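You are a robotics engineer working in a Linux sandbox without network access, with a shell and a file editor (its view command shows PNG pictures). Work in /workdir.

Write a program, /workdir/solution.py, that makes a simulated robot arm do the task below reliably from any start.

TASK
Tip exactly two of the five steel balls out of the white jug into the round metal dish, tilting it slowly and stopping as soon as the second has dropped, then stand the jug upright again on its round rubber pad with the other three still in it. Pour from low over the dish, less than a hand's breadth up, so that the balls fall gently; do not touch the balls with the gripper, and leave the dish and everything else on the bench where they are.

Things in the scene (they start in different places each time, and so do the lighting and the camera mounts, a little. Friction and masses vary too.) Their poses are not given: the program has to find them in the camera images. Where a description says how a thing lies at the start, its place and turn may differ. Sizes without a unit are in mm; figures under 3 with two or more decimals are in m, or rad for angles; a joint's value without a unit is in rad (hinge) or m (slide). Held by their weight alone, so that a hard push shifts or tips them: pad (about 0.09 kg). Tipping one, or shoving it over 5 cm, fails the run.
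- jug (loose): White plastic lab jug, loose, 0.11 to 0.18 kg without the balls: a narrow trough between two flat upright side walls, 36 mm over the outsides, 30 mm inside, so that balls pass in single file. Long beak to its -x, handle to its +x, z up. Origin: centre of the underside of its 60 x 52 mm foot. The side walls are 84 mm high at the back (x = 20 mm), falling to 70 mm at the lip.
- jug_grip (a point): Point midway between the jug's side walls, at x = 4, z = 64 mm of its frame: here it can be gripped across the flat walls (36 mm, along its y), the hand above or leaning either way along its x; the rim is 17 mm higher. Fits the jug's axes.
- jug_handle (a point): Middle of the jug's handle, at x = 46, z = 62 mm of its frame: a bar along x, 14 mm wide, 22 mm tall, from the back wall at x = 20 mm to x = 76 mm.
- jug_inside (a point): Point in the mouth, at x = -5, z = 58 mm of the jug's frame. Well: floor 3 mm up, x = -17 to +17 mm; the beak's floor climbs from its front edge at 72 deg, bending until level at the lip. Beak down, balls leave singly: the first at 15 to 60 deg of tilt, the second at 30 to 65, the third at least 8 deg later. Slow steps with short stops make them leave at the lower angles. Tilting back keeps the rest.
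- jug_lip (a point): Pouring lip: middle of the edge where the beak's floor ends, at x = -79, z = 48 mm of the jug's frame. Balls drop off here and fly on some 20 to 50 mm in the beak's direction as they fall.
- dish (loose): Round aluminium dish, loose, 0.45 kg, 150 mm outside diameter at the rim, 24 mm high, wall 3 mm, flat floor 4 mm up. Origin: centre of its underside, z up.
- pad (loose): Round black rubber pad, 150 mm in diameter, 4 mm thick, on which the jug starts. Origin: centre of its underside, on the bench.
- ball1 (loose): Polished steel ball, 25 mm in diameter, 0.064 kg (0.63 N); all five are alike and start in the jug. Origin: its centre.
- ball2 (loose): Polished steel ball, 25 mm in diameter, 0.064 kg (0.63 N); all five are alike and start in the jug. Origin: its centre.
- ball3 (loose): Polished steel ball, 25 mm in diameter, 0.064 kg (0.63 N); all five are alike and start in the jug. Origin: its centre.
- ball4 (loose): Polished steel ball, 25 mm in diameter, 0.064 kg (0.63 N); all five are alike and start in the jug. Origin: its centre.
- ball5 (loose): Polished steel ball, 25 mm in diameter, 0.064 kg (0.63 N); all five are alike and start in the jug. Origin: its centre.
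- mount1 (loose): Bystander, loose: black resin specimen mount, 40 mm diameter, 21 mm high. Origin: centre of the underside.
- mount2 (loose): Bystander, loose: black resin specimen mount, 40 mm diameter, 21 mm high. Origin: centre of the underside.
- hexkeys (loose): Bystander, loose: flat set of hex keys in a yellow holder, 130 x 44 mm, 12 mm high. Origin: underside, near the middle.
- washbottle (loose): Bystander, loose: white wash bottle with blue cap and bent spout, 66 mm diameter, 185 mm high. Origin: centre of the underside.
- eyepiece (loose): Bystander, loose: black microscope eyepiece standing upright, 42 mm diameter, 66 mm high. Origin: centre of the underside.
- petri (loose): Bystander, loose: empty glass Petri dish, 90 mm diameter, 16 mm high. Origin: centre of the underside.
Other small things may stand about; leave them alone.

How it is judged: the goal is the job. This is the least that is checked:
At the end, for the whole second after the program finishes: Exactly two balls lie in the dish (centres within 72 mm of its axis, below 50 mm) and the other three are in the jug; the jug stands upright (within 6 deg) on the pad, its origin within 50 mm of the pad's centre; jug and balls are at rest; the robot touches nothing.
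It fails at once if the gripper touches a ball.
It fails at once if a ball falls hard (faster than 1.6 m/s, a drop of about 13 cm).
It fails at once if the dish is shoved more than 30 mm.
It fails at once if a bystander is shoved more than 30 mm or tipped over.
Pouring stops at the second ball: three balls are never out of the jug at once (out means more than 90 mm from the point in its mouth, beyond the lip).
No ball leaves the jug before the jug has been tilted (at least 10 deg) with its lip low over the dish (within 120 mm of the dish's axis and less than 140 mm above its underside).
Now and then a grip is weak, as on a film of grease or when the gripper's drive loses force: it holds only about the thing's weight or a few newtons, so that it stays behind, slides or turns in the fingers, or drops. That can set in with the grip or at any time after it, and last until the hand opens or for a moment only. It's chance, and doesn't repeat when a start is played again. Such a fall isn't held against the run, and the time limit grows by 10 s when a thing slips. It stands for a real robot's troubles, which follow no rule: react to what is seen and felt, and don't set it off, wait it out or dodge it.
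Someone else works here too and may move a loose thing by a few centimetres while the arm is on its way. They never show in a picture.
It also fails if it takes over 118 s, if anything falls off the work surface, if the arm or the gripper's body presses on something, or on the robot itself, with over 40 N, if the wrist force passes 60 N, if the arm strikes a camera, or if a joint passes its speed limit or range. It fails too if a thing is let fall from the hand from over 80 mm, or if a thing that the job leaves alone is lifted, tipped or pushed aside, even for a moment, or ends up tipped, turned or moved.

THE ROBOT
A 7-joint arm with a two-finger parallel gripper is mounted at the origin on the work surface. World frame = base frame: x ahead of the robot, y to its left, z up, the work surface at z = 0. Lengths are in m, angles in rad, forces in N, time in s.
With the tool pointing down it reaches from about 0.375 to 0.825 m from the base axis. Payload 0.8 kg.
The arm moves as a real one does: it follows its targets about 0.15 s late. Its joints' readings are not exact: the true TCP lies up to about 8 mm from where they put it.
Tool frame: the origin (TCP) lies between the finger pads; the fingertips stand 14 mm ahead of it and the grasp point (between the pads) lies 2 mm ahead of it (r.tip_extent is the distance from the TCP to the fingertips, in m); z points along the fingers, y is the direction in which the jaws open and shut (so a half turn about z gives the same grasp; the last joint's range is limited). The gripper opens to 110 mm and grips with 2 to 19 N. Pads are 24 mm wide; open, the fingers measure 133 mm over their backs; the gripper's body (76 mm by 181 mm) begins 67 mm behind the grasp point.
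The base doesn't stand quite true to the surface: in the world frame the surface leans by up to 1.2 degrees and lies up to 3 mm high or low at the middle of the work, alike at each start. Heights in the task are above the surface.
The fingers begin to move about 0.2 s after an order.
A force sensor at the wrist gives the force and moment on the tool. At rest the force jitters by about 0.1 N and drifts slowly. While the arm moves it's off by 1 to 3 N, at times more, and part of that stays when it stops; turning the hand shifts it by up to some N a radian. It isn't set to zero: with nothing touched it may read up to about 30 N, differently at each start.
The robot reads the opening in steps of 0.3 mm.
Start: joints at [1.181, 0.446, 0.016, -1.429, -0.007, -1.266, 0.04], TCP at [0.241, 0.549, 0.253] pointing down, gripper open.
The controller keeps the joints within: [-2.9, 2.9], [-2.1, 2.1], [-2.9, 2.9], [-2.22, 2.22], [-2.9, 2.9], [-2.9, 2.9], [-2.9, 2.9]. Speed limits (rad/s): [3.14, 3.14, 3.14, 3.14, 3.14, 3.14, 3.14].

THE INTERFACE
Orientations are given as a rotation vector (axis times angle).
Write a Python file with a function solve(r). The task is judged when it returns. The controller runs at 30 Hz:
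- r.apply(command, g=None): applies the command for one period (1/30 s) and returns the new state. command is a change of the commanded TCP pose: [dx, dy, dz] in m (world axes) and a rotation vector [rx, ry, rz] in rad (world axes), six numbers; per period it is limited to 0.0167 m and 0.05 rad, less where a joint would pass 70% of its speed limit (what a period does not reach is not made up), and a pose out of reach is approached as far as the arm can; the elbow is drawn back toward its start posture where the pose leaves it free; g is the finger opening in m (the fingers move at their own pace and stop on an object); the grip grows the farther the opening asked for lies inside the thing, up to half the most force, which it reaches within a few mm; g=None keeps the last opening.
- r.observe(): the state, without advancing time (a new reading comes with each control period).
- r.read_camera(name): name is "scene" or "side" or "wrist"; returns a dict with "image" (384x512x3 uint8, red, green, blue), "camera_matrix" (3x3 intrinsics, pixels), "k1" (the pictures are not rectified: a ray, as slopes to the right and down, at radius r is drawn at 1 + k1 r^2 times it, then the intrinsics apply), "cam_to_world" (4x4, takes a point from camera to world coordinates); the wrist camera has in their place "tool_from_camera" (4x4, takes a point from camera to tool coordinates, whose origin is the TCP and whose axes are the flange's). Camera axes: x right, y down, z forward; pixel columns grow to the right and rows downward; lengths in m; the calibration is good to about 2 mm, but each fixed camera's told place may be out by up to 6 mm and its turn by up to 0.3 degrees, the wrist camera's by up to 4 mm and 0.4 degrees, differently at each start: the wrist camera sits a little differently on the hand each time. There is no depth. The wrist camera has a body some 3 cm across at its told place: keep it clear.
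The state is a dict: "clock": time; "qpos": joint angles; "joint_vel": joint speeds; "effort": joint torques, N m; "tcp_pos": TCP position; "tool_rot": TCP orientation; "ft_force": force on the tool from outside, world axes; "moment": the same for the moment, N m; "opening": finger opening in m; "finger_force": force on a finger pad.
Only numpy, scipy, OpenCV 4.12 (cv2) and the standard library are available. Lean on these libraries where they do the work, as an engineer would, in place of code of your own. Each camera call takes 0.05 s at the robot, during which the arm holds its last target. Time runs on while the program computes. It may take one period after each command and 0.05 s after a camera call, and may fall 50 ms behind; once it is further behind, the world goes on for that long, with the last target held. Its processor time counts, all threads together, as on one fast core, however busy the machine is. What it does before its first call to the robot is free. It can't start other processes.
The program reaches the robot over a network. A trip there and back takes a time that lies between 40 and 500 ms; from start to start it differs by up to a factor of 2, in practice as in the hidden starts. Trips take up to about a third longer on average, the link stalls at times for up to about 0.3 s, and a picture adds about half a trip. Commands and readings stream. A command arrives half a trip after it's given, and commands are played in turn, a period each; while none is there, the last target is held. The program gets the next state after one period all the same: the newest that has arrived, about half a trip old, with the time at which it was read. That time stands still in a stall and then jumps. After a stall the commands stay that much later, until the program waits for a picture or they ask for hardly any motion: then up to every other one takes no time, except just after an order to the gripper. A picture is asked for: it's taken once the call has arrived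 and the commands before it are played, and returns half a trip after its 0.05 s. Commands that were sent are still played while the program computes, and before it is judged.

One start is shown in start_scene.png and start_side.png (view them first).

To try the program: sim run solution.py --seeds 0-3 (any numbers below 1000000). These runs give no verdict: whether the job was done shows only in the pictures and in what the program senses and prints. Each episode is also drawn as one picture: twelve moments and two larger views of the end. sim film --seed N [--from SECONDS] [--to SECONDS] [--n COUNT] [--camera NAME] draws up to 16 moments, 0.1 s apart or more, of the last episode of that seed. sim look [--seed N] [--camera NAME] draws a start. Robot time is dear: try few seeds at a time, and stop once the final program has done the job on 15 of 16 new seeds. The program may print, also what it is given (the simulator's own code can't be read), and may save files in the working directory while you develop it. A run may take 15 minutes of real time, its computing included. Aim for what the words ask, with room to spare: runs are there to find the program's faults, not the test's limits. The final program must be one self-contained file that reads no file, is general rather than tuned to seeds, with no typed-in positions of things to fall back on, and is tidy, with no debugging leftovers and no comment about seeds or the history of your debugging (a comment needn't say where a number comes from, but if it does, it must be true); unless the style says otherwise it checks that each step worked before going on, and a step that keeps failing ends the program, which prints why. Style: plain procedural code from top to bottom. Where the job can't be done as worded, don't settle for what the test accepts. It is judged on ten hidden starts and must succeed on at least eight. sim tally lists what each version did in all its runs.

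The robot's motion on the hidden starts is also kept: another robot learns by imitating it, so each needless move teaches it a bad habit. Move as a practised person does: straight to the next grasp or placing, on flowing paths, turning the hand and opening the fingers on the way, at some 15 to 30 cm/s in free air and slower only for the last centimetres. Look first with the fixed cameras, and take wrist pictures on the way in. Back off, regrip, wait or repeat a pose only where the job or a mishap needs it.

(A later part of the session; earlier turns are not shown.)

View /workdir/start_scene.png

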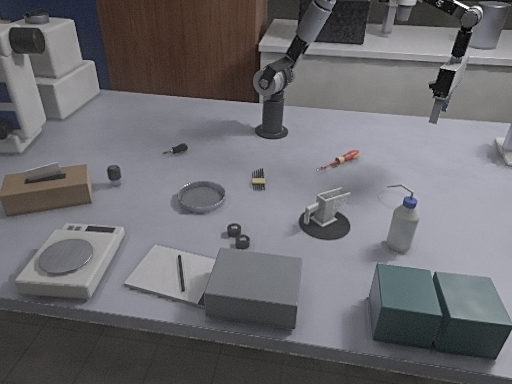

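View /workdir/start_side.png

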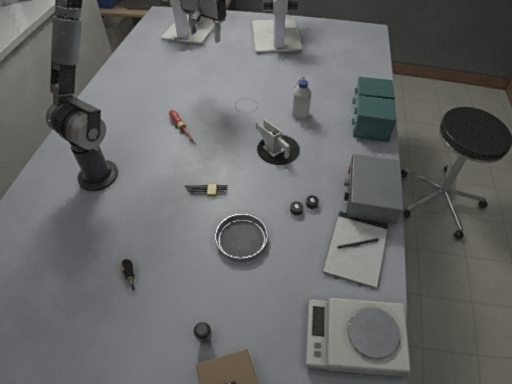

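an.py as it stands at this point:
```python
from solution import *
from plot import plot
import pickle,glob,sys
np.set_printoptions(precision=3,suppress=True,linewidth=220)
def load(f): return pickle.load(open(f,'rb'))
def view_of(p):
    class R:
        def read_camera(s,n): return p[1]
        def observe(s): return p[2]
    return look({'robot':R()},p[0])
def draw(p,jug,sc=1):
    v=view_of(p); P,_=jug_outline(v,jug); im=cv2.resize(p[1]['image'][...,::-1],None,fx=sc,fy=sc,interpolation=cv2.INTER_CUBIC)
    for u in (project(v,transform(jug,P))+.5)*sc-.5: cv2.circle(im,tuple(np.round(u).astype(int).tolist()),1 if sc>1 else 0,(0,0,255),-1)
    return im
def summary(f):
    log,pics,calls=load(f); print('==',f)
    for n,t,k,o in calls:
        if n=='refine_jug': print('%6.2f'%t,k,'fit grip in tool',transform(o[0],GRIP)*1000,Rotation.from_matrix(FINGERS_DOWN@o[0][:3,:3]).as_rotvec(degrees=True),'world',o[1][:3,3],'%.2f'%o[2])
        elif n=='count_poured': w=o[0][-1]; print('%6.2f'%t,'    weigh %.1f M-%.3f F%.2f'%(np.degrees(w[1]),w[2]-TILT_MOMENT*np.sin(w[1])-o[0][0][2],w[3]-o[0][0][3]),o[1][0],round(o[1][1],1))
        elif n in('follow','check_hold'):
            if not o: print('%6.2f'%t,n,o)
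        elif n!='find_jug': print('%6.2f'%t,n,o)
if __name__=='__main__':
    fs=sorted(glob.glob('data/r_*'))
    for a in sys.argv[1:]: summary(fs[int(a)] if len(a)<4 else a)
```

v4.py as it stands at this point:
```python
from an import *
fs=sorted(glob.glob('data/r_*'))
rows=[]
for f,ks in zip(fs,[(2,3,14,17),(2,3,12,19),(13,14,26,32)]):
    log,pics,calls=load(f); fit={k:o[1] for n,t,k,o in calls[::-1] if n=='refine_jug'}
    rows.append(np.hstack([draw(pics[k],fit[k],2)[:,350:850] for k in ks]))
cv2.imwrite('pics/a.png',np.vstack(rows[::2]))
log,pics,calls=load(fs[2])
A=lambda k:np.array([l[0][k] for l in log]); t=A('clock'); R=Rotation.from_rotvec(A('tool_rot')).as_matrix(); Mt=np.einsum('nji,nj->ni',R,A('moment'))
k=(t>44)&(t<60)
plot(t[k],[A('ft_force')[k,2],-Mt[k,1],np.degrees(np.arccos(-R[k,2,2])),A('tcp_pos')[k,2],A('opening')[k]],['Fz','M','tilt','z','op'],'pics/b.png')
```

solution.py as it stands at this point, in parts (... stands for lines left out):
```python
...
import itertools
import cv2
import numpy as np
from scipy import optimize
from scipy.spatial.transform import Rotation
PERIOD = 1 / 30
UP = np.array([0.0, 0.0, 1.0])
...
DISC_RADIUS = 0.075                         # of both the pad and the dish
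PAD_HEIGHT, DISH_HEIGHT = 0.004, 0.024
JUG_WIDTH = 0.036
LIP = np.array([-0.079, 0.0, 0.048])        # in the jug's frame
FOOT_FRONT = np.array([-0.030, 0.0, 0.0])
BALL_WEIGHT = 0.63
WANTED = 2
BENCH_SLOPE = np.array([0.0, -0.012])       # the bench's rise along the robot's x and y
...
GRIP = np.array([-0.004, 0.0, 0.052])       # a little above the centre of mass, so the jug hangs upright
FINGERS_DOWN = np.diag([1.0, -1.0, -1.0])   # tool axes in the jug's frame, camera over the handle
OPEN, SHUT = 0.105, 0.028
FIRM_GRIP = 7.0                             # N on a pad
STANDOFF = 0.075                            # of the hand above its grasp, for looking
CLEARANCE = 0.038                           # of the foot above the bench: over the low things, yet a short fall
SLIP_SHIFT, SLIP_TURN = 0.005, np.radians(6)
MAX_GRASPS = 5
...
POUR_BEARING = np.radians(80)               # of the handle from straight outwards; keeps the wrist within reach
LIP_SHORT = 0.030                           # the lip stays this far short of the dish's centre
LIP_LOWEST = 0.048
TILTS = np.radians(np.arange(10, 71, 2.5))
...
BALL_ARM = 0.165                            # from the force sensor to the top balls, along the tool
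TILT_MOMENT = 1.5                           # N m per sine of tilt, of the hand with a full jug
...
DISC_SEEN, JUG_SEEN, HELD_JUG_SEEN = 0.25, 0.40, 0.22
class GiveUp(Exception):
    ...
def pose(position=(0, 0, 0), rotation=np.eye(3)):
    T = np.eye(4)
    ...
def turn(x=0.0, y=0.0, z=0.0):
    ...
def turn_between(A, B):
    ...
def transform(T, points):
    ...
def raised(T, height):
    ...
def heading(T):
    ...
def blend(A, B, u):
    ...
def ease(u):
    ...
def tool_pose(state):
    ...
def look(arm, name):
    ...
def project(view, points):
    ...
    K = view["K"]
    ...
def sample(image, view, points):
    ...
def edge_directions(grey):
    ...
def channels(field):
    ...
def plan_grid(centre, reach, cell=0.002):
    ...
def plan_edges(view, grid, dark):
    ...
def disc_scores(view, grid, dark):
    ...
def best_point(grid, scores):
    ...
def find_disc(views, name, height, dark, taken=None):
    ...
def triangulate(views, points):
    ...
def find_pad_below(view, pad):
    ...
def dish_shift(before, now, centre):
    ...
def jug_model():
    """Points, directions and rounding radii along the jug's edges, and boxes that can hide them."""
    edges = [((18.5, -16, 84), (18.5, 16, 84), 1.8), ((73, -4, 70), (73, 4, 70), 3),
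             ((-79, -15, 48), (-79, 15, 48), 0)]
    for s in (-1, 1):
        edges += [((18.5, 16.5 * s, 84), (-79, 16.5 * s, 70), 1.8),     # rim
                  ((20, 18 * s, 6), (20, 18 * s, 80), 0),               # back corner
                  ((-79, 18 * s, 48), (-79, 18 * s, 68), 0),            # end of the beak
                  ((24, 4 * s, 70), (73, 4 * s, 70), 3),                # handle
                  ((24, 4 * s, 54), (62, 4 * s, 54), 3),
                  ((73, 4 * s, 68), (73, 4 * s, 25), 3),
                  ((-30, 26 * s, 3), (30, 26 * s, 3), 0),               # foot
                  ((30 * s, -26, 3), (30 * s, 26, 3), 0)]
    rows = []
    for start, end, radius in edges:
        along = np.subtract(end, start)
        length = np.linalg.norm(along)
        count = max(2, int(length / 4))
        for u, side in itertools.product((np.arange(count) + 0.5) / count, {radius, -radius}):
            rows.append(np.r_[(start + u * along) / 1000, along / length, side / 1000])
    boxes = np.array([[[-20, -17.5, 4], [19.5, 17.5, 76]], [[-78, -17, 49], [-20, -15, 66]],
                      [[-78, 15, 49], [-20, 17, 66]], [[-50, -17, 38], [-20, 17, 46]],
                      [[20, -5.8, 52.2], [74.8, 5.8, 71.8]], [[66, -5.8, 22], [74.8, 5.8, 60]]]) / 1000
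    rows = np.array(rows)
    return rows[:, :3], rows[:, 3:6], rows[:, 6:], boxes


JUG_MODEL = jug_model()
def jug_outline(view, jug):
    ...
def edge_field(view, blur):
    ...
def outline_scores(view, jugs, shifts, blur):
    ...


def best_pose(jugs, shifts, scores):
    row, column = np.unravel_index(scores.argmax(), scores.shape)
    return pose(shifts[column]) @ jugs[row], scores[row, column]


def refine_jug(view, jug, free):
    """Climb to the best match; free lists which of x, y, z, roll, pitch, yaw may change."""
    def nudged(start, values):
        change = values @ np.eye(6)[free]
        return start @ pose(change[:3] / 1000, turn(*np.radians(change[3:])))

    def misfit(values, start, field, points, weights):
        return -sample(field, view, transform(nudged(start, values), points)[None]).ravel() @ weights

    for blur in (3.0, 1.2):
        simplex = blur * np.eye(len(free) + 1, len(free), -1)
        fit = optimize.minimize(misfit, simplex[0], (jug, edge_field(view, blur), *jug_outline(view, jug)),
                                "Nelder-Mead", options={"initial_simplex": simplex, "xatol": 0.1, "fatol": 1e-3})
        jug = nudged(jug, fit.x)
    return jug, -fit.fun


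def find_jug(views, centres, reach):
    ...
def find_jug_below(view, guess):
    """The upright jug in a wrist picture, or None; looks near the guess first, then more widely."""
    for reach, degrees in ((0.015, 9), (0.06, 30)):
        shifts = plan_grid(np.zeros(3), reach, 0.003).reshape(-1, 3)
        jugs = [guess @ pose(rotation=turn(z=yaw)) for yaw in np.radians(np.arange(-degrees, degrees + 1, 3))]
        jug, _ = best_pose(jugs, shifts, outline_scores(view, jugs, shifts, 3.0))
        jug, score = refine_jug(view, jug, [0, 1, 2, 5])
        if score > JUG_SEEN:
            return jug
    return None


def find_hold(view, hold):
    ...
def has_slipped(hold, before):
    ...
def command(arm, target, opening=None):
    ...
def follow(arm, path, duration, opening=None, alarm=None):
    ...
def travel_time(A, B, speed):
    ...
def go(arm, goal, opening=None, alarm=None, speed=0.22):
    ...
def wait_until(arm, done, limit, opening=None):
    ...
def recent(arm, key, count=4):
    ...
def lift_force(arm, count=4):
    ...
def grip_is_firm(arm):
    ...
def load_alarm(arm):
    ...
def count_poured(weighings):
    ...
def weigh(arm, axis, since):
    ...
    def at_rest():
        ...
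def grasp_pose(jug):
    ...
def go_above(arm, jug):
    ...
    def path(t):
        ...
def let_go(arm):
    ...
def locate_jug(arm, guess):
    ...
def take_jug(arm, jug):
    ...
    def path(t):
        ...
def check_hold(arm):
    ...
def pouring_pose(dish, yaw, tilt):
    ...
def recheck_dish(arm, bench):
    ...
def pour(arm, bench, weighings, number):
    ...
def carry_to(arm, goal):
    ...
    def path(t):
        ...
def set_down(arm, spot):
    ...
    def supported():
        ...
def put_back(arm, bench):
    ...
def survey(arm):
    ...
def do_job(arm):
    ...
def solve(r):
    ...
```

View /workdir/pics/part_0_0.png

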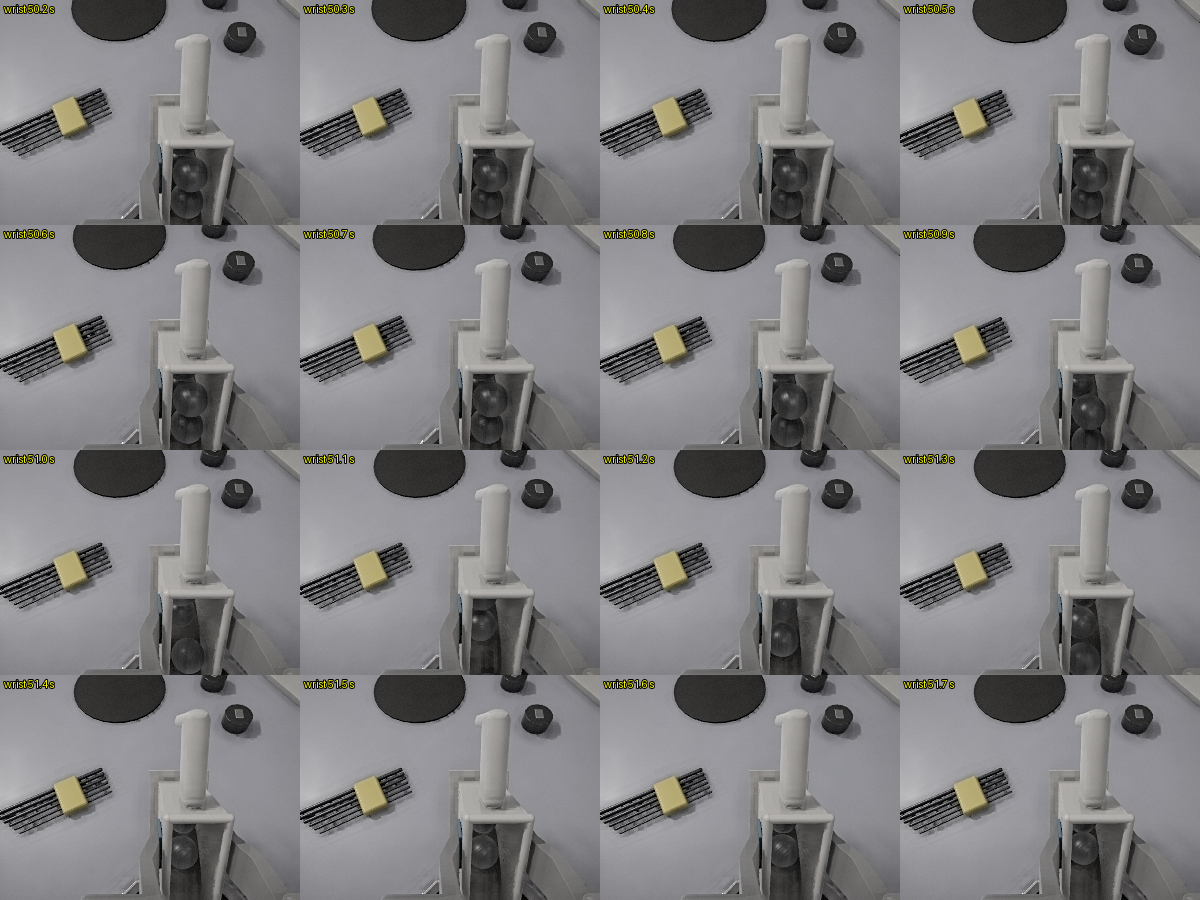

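```bash
cd /workdir; which gcc cc; cat > fitmodel.py <<'E'
from an import *
import solution as S
def model(q):
    br,by,bx,bz,bz2,hr,hy,hx,hz,hb,fz,fx,fy,wx,wy,bex=q
    edges = [((bx, -by+2, bz), (bx, by-2, bz), br), ((hx, -hy, hz), (hx, hy, hz), hr), ((-79, -15, 48), (-79, 15, 48), 0)]
    for s in (-1, 1):
        edges += [((bx-2, by * s, bz-.3), (-79, by * s, bz2), br),
                  ((wx, wy * s, 6), (wx, wy * s, 78), 0),
                  ((24, hy * s, hz), (hx, hy * s, hz), hr),
                  ((24, hy * s, hb), (62, hy * s, hb), hr),
                  ((-fx, fy * s, fz), (fx, fy * s, fz), 0),
                  ((fx * s, -fy, fz), (fx * s, fy, fz), 0)]
    rows = []
    for (start, end, radius),cnt in zip(edges,[8,3,7]+[24,12,12,9,15,13]*2):
        along = np.subtract(end, start); length = np.linalg.norm(along)
        for u, side in itertools.product((np.arange(cnt) + 0.5) / cnt, sorted({radius, -radius})):
            rows.append(np.r_[(start + u * along) / 1000, along / length, side / 1000])
    rows=np.array(rows); b=S.jug_model()[3].copy()
    b[4]=np.array([[20,-(hy+hr*.6),hb-hr*.6],[hx+hr*.6,hy+hr*.6,hz+hr*.6]])/1000
    b[5]=np.array([[64,-5,22],[72,5,60]])/1000
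    return rows[:, :3], rows[:, 3:6], rows[:, 6:], b
q=np.array([2.2,16.5,18.5,84,70,3,4,72.5,70,54,3,30,26,20,18,0.])
groups=[]
for f in sorted(glob.glob('data/r_*')):
    log,pics,calls=load(f); fit={k:o for n,t,k,o in calls[::-1] if n=='refine_jug'}
    cur=None
    for k in sorted(fit):
        v=view_of(pics[k]); v['camera']=pics[k][1]['tool_from_camera']; v['F']=edge_field(v,1.2); v['F2']=edge_field(v,2.5)
        if pics[k][2]['opening']>.05: groups.append([[v],fit[k][0]]); cur=None
        else:
            if cur is None: cur=[[],fit[k][0]]; groups.append(cur)
            cur[0].append(v)
for g in groups:
    v=dict(g[0][0]); v['edges']=np.mean([u['edges'] for u in g[0]],0); v['F']=edge_field(v,1.0); g.append(v)
def total(q):
    S.JUG_MODEL=model(q); t=0
    for _,T,v in groups:
        p,w=jug_outline(v,T); t+=sample(v['F'],v,transform(T,p)[None]).ravel()@w
    return t/len(groups)
free=[0,1,2,3,4,5,6,7,8,9,10]
for it in range(6):
    S.JUG_MODEL=model(q)
    for g in groups: g[1],sc=refine_jug(g[2],g[1],[0,1,2,3,4,5] if it else [0,1,2,5])
    for rep in range(2):
      for i in free:
        d=np.arange(-1,1.01,.1); q[i]+=d[np.argmax([total(q+x*np.eye(16)[i]) for x in d])]
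    print(q,total(q))
S.JUG_MODEL=model(q); ims=[]
for vs,T,v in groups:
    print(len(vs),transform(T,GRIP)*1000,Rotation.from_matrix(FINGERS_DOWN@T[:3,:3]).as_rotvec(degrees=True))
    if len(vs)>1:
        im=cv2.resize(np.clip(np.hypot(*v['edges'].T).T*255,0,255).astype(np.uint8),None,fx=2,fy=2); im=cv2.cvtColor(im,cv2.COLOR_GRAY2BGR)
        for u in (project(v,transform(T,jug_outline(v,T)[0]))+.5)*2-.5: cv2.circle(im,tuple(np.round(u).astype(int).tolist()),2,(0,0,255),-1)
        ims.append(im[:,400:850])
cv2.imwrite('pics/a.png',np.hstack(ims))
E
python3 fitmodel.py; python3 - <<'E'
from an import *
for f in sorted(glob.glob('data/r_*')):
    log,pics,calls=load(f)
    for p in (pics[2],pics[3],pics[4],pics[-3]): print(p[2]['clock'],log[p[3]-1][0]['clock'],p[2]['tcp_pos'],np.abs(p[2]['joint_vel']).max())
    print(pics[-2][2]['tcp_pos'],pics[-1][2]['tcp_pos'])
E
```

View /workdir/pics/a.png

```text
[ 2.2 16.5 18.6 84.3 69.7  2.9  4.  72.4 68.9 56.   4.4 30.  26.  20.  18.   0. ] 0.5816129
[ 2.1 16.6 18.7 84.7 68.3  2.9  4.  72.2 68.2 56.4  4.4 30.  26.  20.  18.   0. ] 0.6045449
[ 2.1 16.6 18.7 84.8 68.1  2.9  4.  72.1 68.1 56.9  4.1 30.  26.  20.  18.   0. ] 0.61807066
[ 2.1 16.6 18.7 84.9 68.1  3.   4.  71.9 67.7 57.4  4.1 30.  26.  20.  18.   0. ] 0.6182449
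[ 2.1 16.6 18.7 85.  67.8  3.1  4.  71.7 67.  58.2  3.5 30.  26.  20.  18.   0. ] 0.6219219
[ 2.1 16.6 18.7 85.  67.4  3.1  4.1 71.7 67.1 58.3  3.  30.  26.  20.  18.   0. ] 0.6240898
1 [ 0.014 -6.974 61.597] [-0.46   0.461  0.797]
15 [-0.876 -3.192  0.553] [0.172 0.402 0.464]
1 [-1.98  -5.246 68.831] [-0.174  0.435 -0.073]
1 [-6.533  0.122 71.629] [-0.069  0.836 -2.287]
16 [ 0.346 -0.625 -1.315] [-0.142  0.809 -0.304]
1 [ 0.323 -1.057 68.802] [ 0.015  0.763 -0.184]
1 [-5.968 -7.401 74.633] [ 0.983  0.916 -1.761]
8 [1.108 0.217 4.233] [0.197 0.963 0.046]
1 [ 0.33  -0.213 74.43 ] [0.692 1.392 0.137]
18 [1.738 0.298 6.831] [1.164 0.489 0.079]
1 [ 0.783 -0.059 74.127] [0.743 0.716 0.005]
5.825 5.2833 [ 0.645 -0.128  0.126] 0.018823958437883898
8.0917 7.5667 [ 0.643 -0.12   0.065] 0.013341274879608143
9.2167 8.6833 [ 0.642 -0.12   0.098] 0.0070047724609702475
34.6417 34.0083 [ 0.644 -0.107  0.137] 0.004689589956164742
[ 0.644 -0.107  0.137] [ 0.644 -0.107  0.137]
4.6083 4.1167 [0.544 0.159 0.131] 0.03019287850047773
7.0917 6.55 [0.54  0.164 0.058] 0.012479518399422214
8.1917 7.7 [0.54  0.164 0.092] 0.013252007703970982
34.9583 34.4583 [0.546 0.158 0.132] 0.015856001935878345
[0.547 0.158 0.133] [0.547 0.158 0.133]
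5.325 4.8333 [0.596 0.12  0.135] 0.05041980426427974
7.8417 7.2833 [0.6   0.128 0.061] 0.012921464747809785
8.875 8.4333 [0.6   0.128 0.094] 0.016899353913931756
59.0083 58.4333 [0.591 0.114 0.14 ] 0.010237382730877207
[0.592 0.114 0.14 ] [0.592 0.114 0.14 ]
which: no gcc in (/usr/local/sbin:/usr/local/bin:/usr/sbin:/usr/bin:/sbin:/bin)
which: no cc in (/usr/local/sbin:/usr/local/bin:/usr/sbin:/usr/bin:/sbin:/bin)
```

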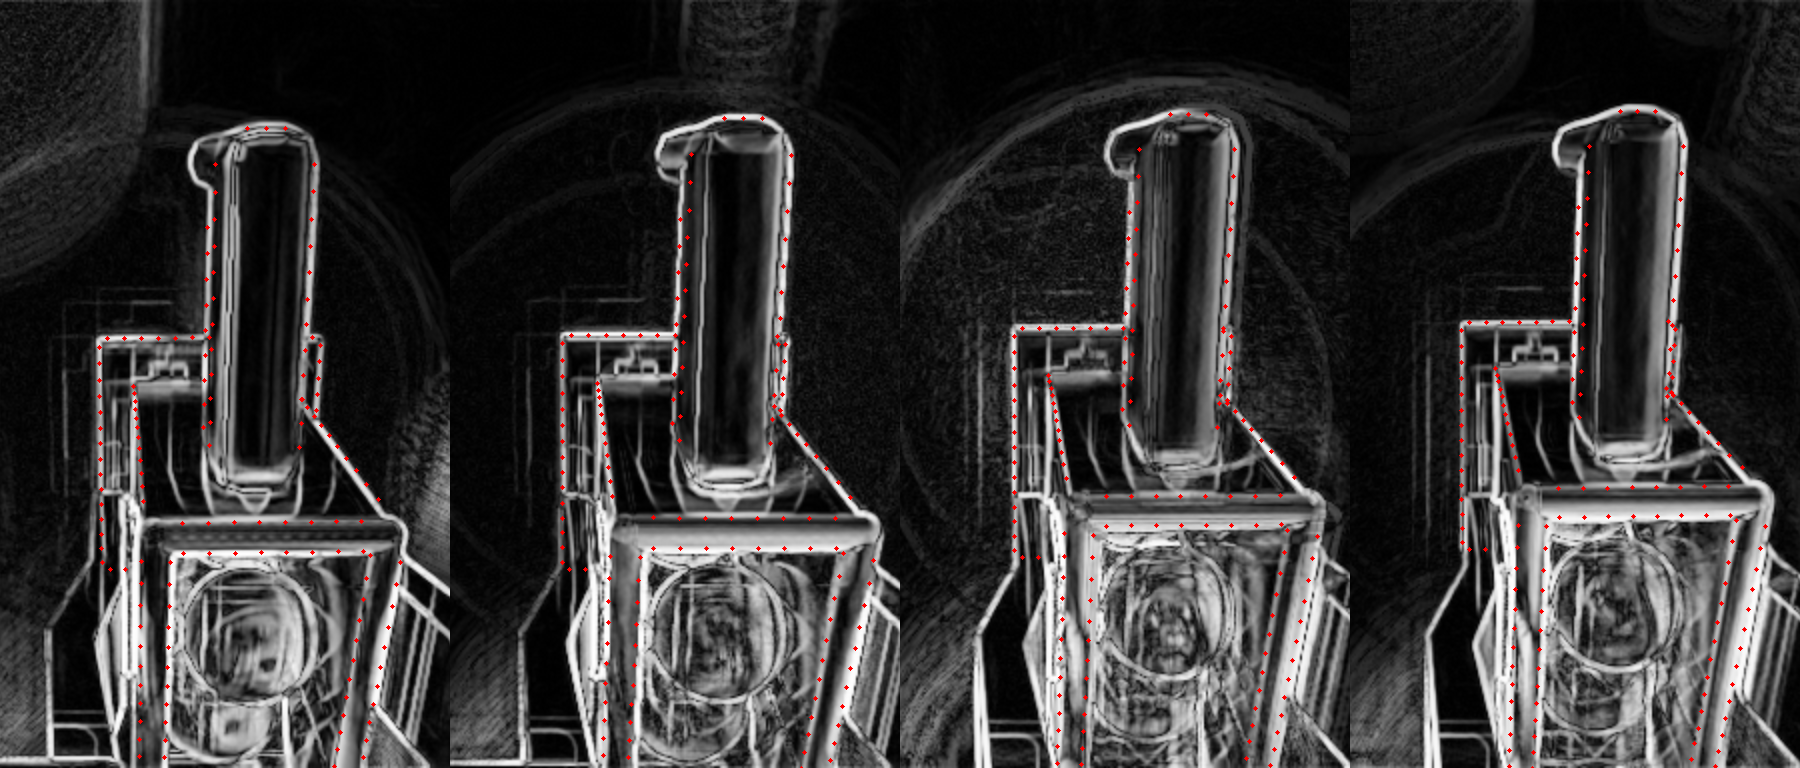

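```bash
cd /workdir; python3 - <<'E'
s=open('solution.py').read()
a=s.index('    edges = [((18.5'); b=s.index('    rows = []')
s=s[:a]+'''    edges = [((18.7, -14.5, 84.8), (18.7, 14.5, 84.8), 2.1), ((72, -4, 68.5), (72, 4, 68.5), 3),
             ((-79, -15, 48), (-79, 15, 48), 0)]
    for s in (-1, 1):
        edges += [((16.7, 16.6 * s, 84.5), (-79, 16.6 * s, 68.3), 2.1),   # rim
                  ((20, 18 * s, 6), (20, 18 * s, 78), 0),                 # back corner
                  ((24, 4 * s, 68.5), (72, 4 * s, 68.5), 3),              # handle
                  ((24, 4 * s, 56), (62, 4 * s, 56), 3),
                  ((-30, 26 * s, 4), (30, 26 * s, 4), 0),                 # foot
                  ((30 * s, -26, 4), (30 * s, 26, 4), 0)]
'''+s[b:]
s=s.replace("[[20, -5.8, 52.2], [74.8, 5.8, 71.8]], [[66, -5.8, 22], [74.8, 5.8, 60]]]","[[20, -5.8, 54.2], [73.8, 5.8, 70.3]]]")
open('solution.py','w').write(s)
E
cat > v6.py <<'E'
from an import *
fs=sorted(glob.glob('data/r_*'))
log,pics,calls=load(fs[2])
def pair(a,b):
    A,B=[np.abs(edge_directions(view_of(pics[k])['grey'])) for k in(a,b)]
    return cv2.resize((np.dstack([A,A,B])*255).astype(np.uint8)[:,200:430],None,fx=2,fy=2)
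cv2.imwrite('pics/a.png',np.hstack([pair(3,4),pair(4,12),pair(14,15),pair(15,33)]))
for f in fs:
    log,pics,calls=load(f); fit={k:o for n,t,k,o in calls[::-1] if n=='refine_jug'}; print()
    for k in sorted(fit):
        v=view_of(pics[k]); first=pics[k][2]['opening']>.05 or pics[k-1][2].get('opening')>.05
        T,sc=refine_jug(v,fit[k][1] if first else v['tool']@H,[0,1,2,5] if first else [0,2,4])
        h=np.linalg.inv(v['tool'])@T
        if first: H=h
        print(k,transform(h,GRIP)*1000,Rotation.from_matrix(FINGERS_DOWN@h[:3,:3]).as_rotvec(degrees=True)[1:],'%.4f %.2f %.2f'%(T[2,3],sc,outline_scores(v,[v['tool']@H],np.zeros((1,3)),1.2)[0,0]))
E
python3 v6.py
```

View /workdir/pics/a.png

```text

2 [-0.268 -6.952 63.112] [0.07  0.771] 0.0110 0.71 0.71
3 [-0.18 -3.69 -0.46] [-0.    -0.021] 0.0131 0.45 0.45
4 [-0.72  -3.691  0.342] [ 0.096 -0.021] 0.0454 0.44 0.43
5 [-0.997 -3.691 -1.285] [ 1.582 -0.021] 0.0465 0.38 0.35
7 [-0.836 -3.691 -0.596] [ 0.88  -0.021] 0.0496 0.37 0.35
8 [-0.873 -3.691 -0.588] [ 0.91  -0.021] 0.0512 0.37 0.34
9 [-0.881 -3.691 -0.643] [ 0.977 -0.021] 0.0525 0.37 0.34
10 [-0.824 -3.691 -0.586] [ 0.87  -0.021] 0.0537 0.37 0.35
11 [-0.846 -3.691 -0.566] [ 0.939 -0.021] 0.0545 0.35 0.33
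12 [-0.887 -3.691 -0.585] [ 1.01  -0.021] 0.0554 0.33 0.31
13 [-1.143 -3.691 -1.047] [ 1.834 -0.021] 0.0566 0.31 0.30
14 [-1.102 -3.691 -0.714] [ 1.392 -0.021] 0.0573 0.29 0.28
15 [-0.878 -3.691 -0.803] [ 1.075 -0.021] 0.0588 0.27 0.26
16 [-1.68  -3.691 -0.843] [ 2.124 -0.021] 0.0588 0.27 0.25
17 [-0.953 -3.691 -0.404] [ 0.878 -0.021] 0.0604 0.28 0.26
18 [-0.751 -3.691  0.539] [ 0.013 -0.021] 0.0467 0.45 0.43
19 [-2.135 -5.197 69.883] [ 0.034 -0.001] 0.0147 0.70 0.70

2 [-6.634  0.194 72.563] [ 0.051 -2.094] 0.0059 0.67 0.67
3 [ 0.454 -0.353 -0.657] [ 0.    -0.013] 0.0069 0.46 0.46
4 [ 0.393 -0.353 -1.113] [ 0.432 -0.013] 0.0414 0.46 0.45
5 [ 0.216 -0.353 -0.626] [ 0.367 -0.013] 0.0474 0.38 0.37
8 [ 0.138 -0.353 -0.407] [ 0.415 -0.013] 0.0508 0.38 0.37
9 [ 0.171 -0.353 -0.398] [ 0.573 -0.013] 0.0521 0.37 0.36
10 [ 0.093 -0.353 -0.336] [ 0.524 -0.013] 0.0531 0.36 0.35
11 [ 0.089 -0.353 -0.345] [ 0.574 -0.013] 0.0549 0.36 0.34
12 [ 0.103 -0.353 -0.257] [ 0.525 -0.013] 0.0565 0.36 0.35
13 [ 0.073 -0.353 -0.289] [ 0.689 -0.013] 0.0570 0.37 0.35
14 [ 0.058 -0.353 -0.092] [ 0.566 -0.013] 0.0579 0.37 0.35
15 [ 0.062 -0.353 -0.125] [ 0.591 -0.013] 0.0589 0.37 0.34
16 [ 0.082 -0.353 -0.232] [ 0.596 -0.013] 0.0603 0.37 0.35
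17 [ 0.021 -0.353 -0.129] [ 0.57  -0.013] 0.0610 0.37 0.35
18 [ 0.092 -0.353 -0.383] [ 0.694 -0.013] 0.0622 0.37 0.35
19 [-0.084 -0.353 -0.86 ] [ 0.516 -0.013] 0.0655 0.36 0.35
20 [ 0.14  -0.353 -1.267] [ 0.014 -0.013] 0.0407 0.44 0.41
21 [ 0.259 -0.967 69.634] [ 0.058 -0.048] 0.0106 0.70 0.70

2 [-5.763 -7.415 74.161] [ 0.073 -1.438] 0.0090 0.67 0.67
3 [ 1.596  0.184 -1.739] [-0.   -0.16] 0.0105 0.43 0.43
4 [ 1.583  0.184 -2.09 ] [ 0.927 -0.16 ] 0.0445 0.45 0.43
5 [1.135 0.183 4.52 ] [ 0.53 -0.16] 0.0435 0.42 0.25
8 [1.068 0.183 4.543] [ 0.799 -0.16 ] 0.0473 0.42 0.26
9 [1.18  0.183 4.479] [ 0.635 -0.16 ] 0.0488 0.42 0.26
10 [1.117 0.183 4.733] [ 0.573 -0.16 ] 0.0496 0.42 0.25
11 [1.186 0.183 4.63 ] [ 0.599 -0.16 ] 0.0519 0.41 0.25
12 [1.14  0.183 4.   ] [ 0.57 -0.16] 0.0421 0.46 0.33
13 [ 0.647 -0.385 73.241] [0.788 0.256] 0.0145 0.70 0.70
14 [ 0.365 -0.181  5.764] [ 0.    -1.267] 0.0070 0.42 0.42
15 [ 1.112 -0.164  8.724] [ 0.25  -1.267] 0.0336 0.42 0.33
16 [ 1.769 -0.15   5.221] [ 1.388 -1.267] 0.0469 0.38 0.28
19 [ 1.583 -0.154  6.191] [ 1.152 -1.267] 0.0507 0.37 0.28
20 [ 0.341 -0.181  4.607] [ 4.031 -1.267] 0.0526 0.37 0.27
21 [ 0.538 -0.177  4.707] [ 3.673 -1.267] 0.0546 0.37 0.27
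22 [ 0.715 -0.173  4.896] [ 3.344 -1.267] 0.0556 0.36 0.27
23 [ 1.47  -0.156  6.578] [ 1.107 -1.267] 0.0557 0.35 0.26
24 [ 1.104 -0.164  5.69 ] [ 2.135 -1.267] 0.0571 0.35 0.27
25 [ 1.153 -0.163  7.361] [ 1.275 -1.267] 0.0570 0.35 0.26
26 [ 1.08  -0.165  7.511] [ 1.256 -1.267] 0.0579 0.35 0.26
27 [ 1.051 -0.166  7.747] [ 1.259 -1.267] 0.0589 0.35 0.27
28 [ 0.967 -0.167  7.828] [ 1.236 -1.267] 0.0600 0.36 0.28
29 [ 1.052 -0.166  7.768] [ 1.343 -1.267] 0.0608 0.37 0.28
30 [ 1.088 -0.165  7.774] [ 1.322 -1.267] 0.0639 0.37 0.28
31 [ 1.132 -0.164  7.606] [ 1.464 -1.267] 0.0677 0.37 0.30
32 [ 1.029 -0.166  7.412] [ 1.571 -1.267] 0.0715 0.37 0.31
33 [ 0.851 -0.17   8.245] [ 0.739 -1.267] 0.0368 0.41 0.34
34 [ 0.885 -0.076 73.676] [0.074 0.262] 0.0140 0.70 0.70
```

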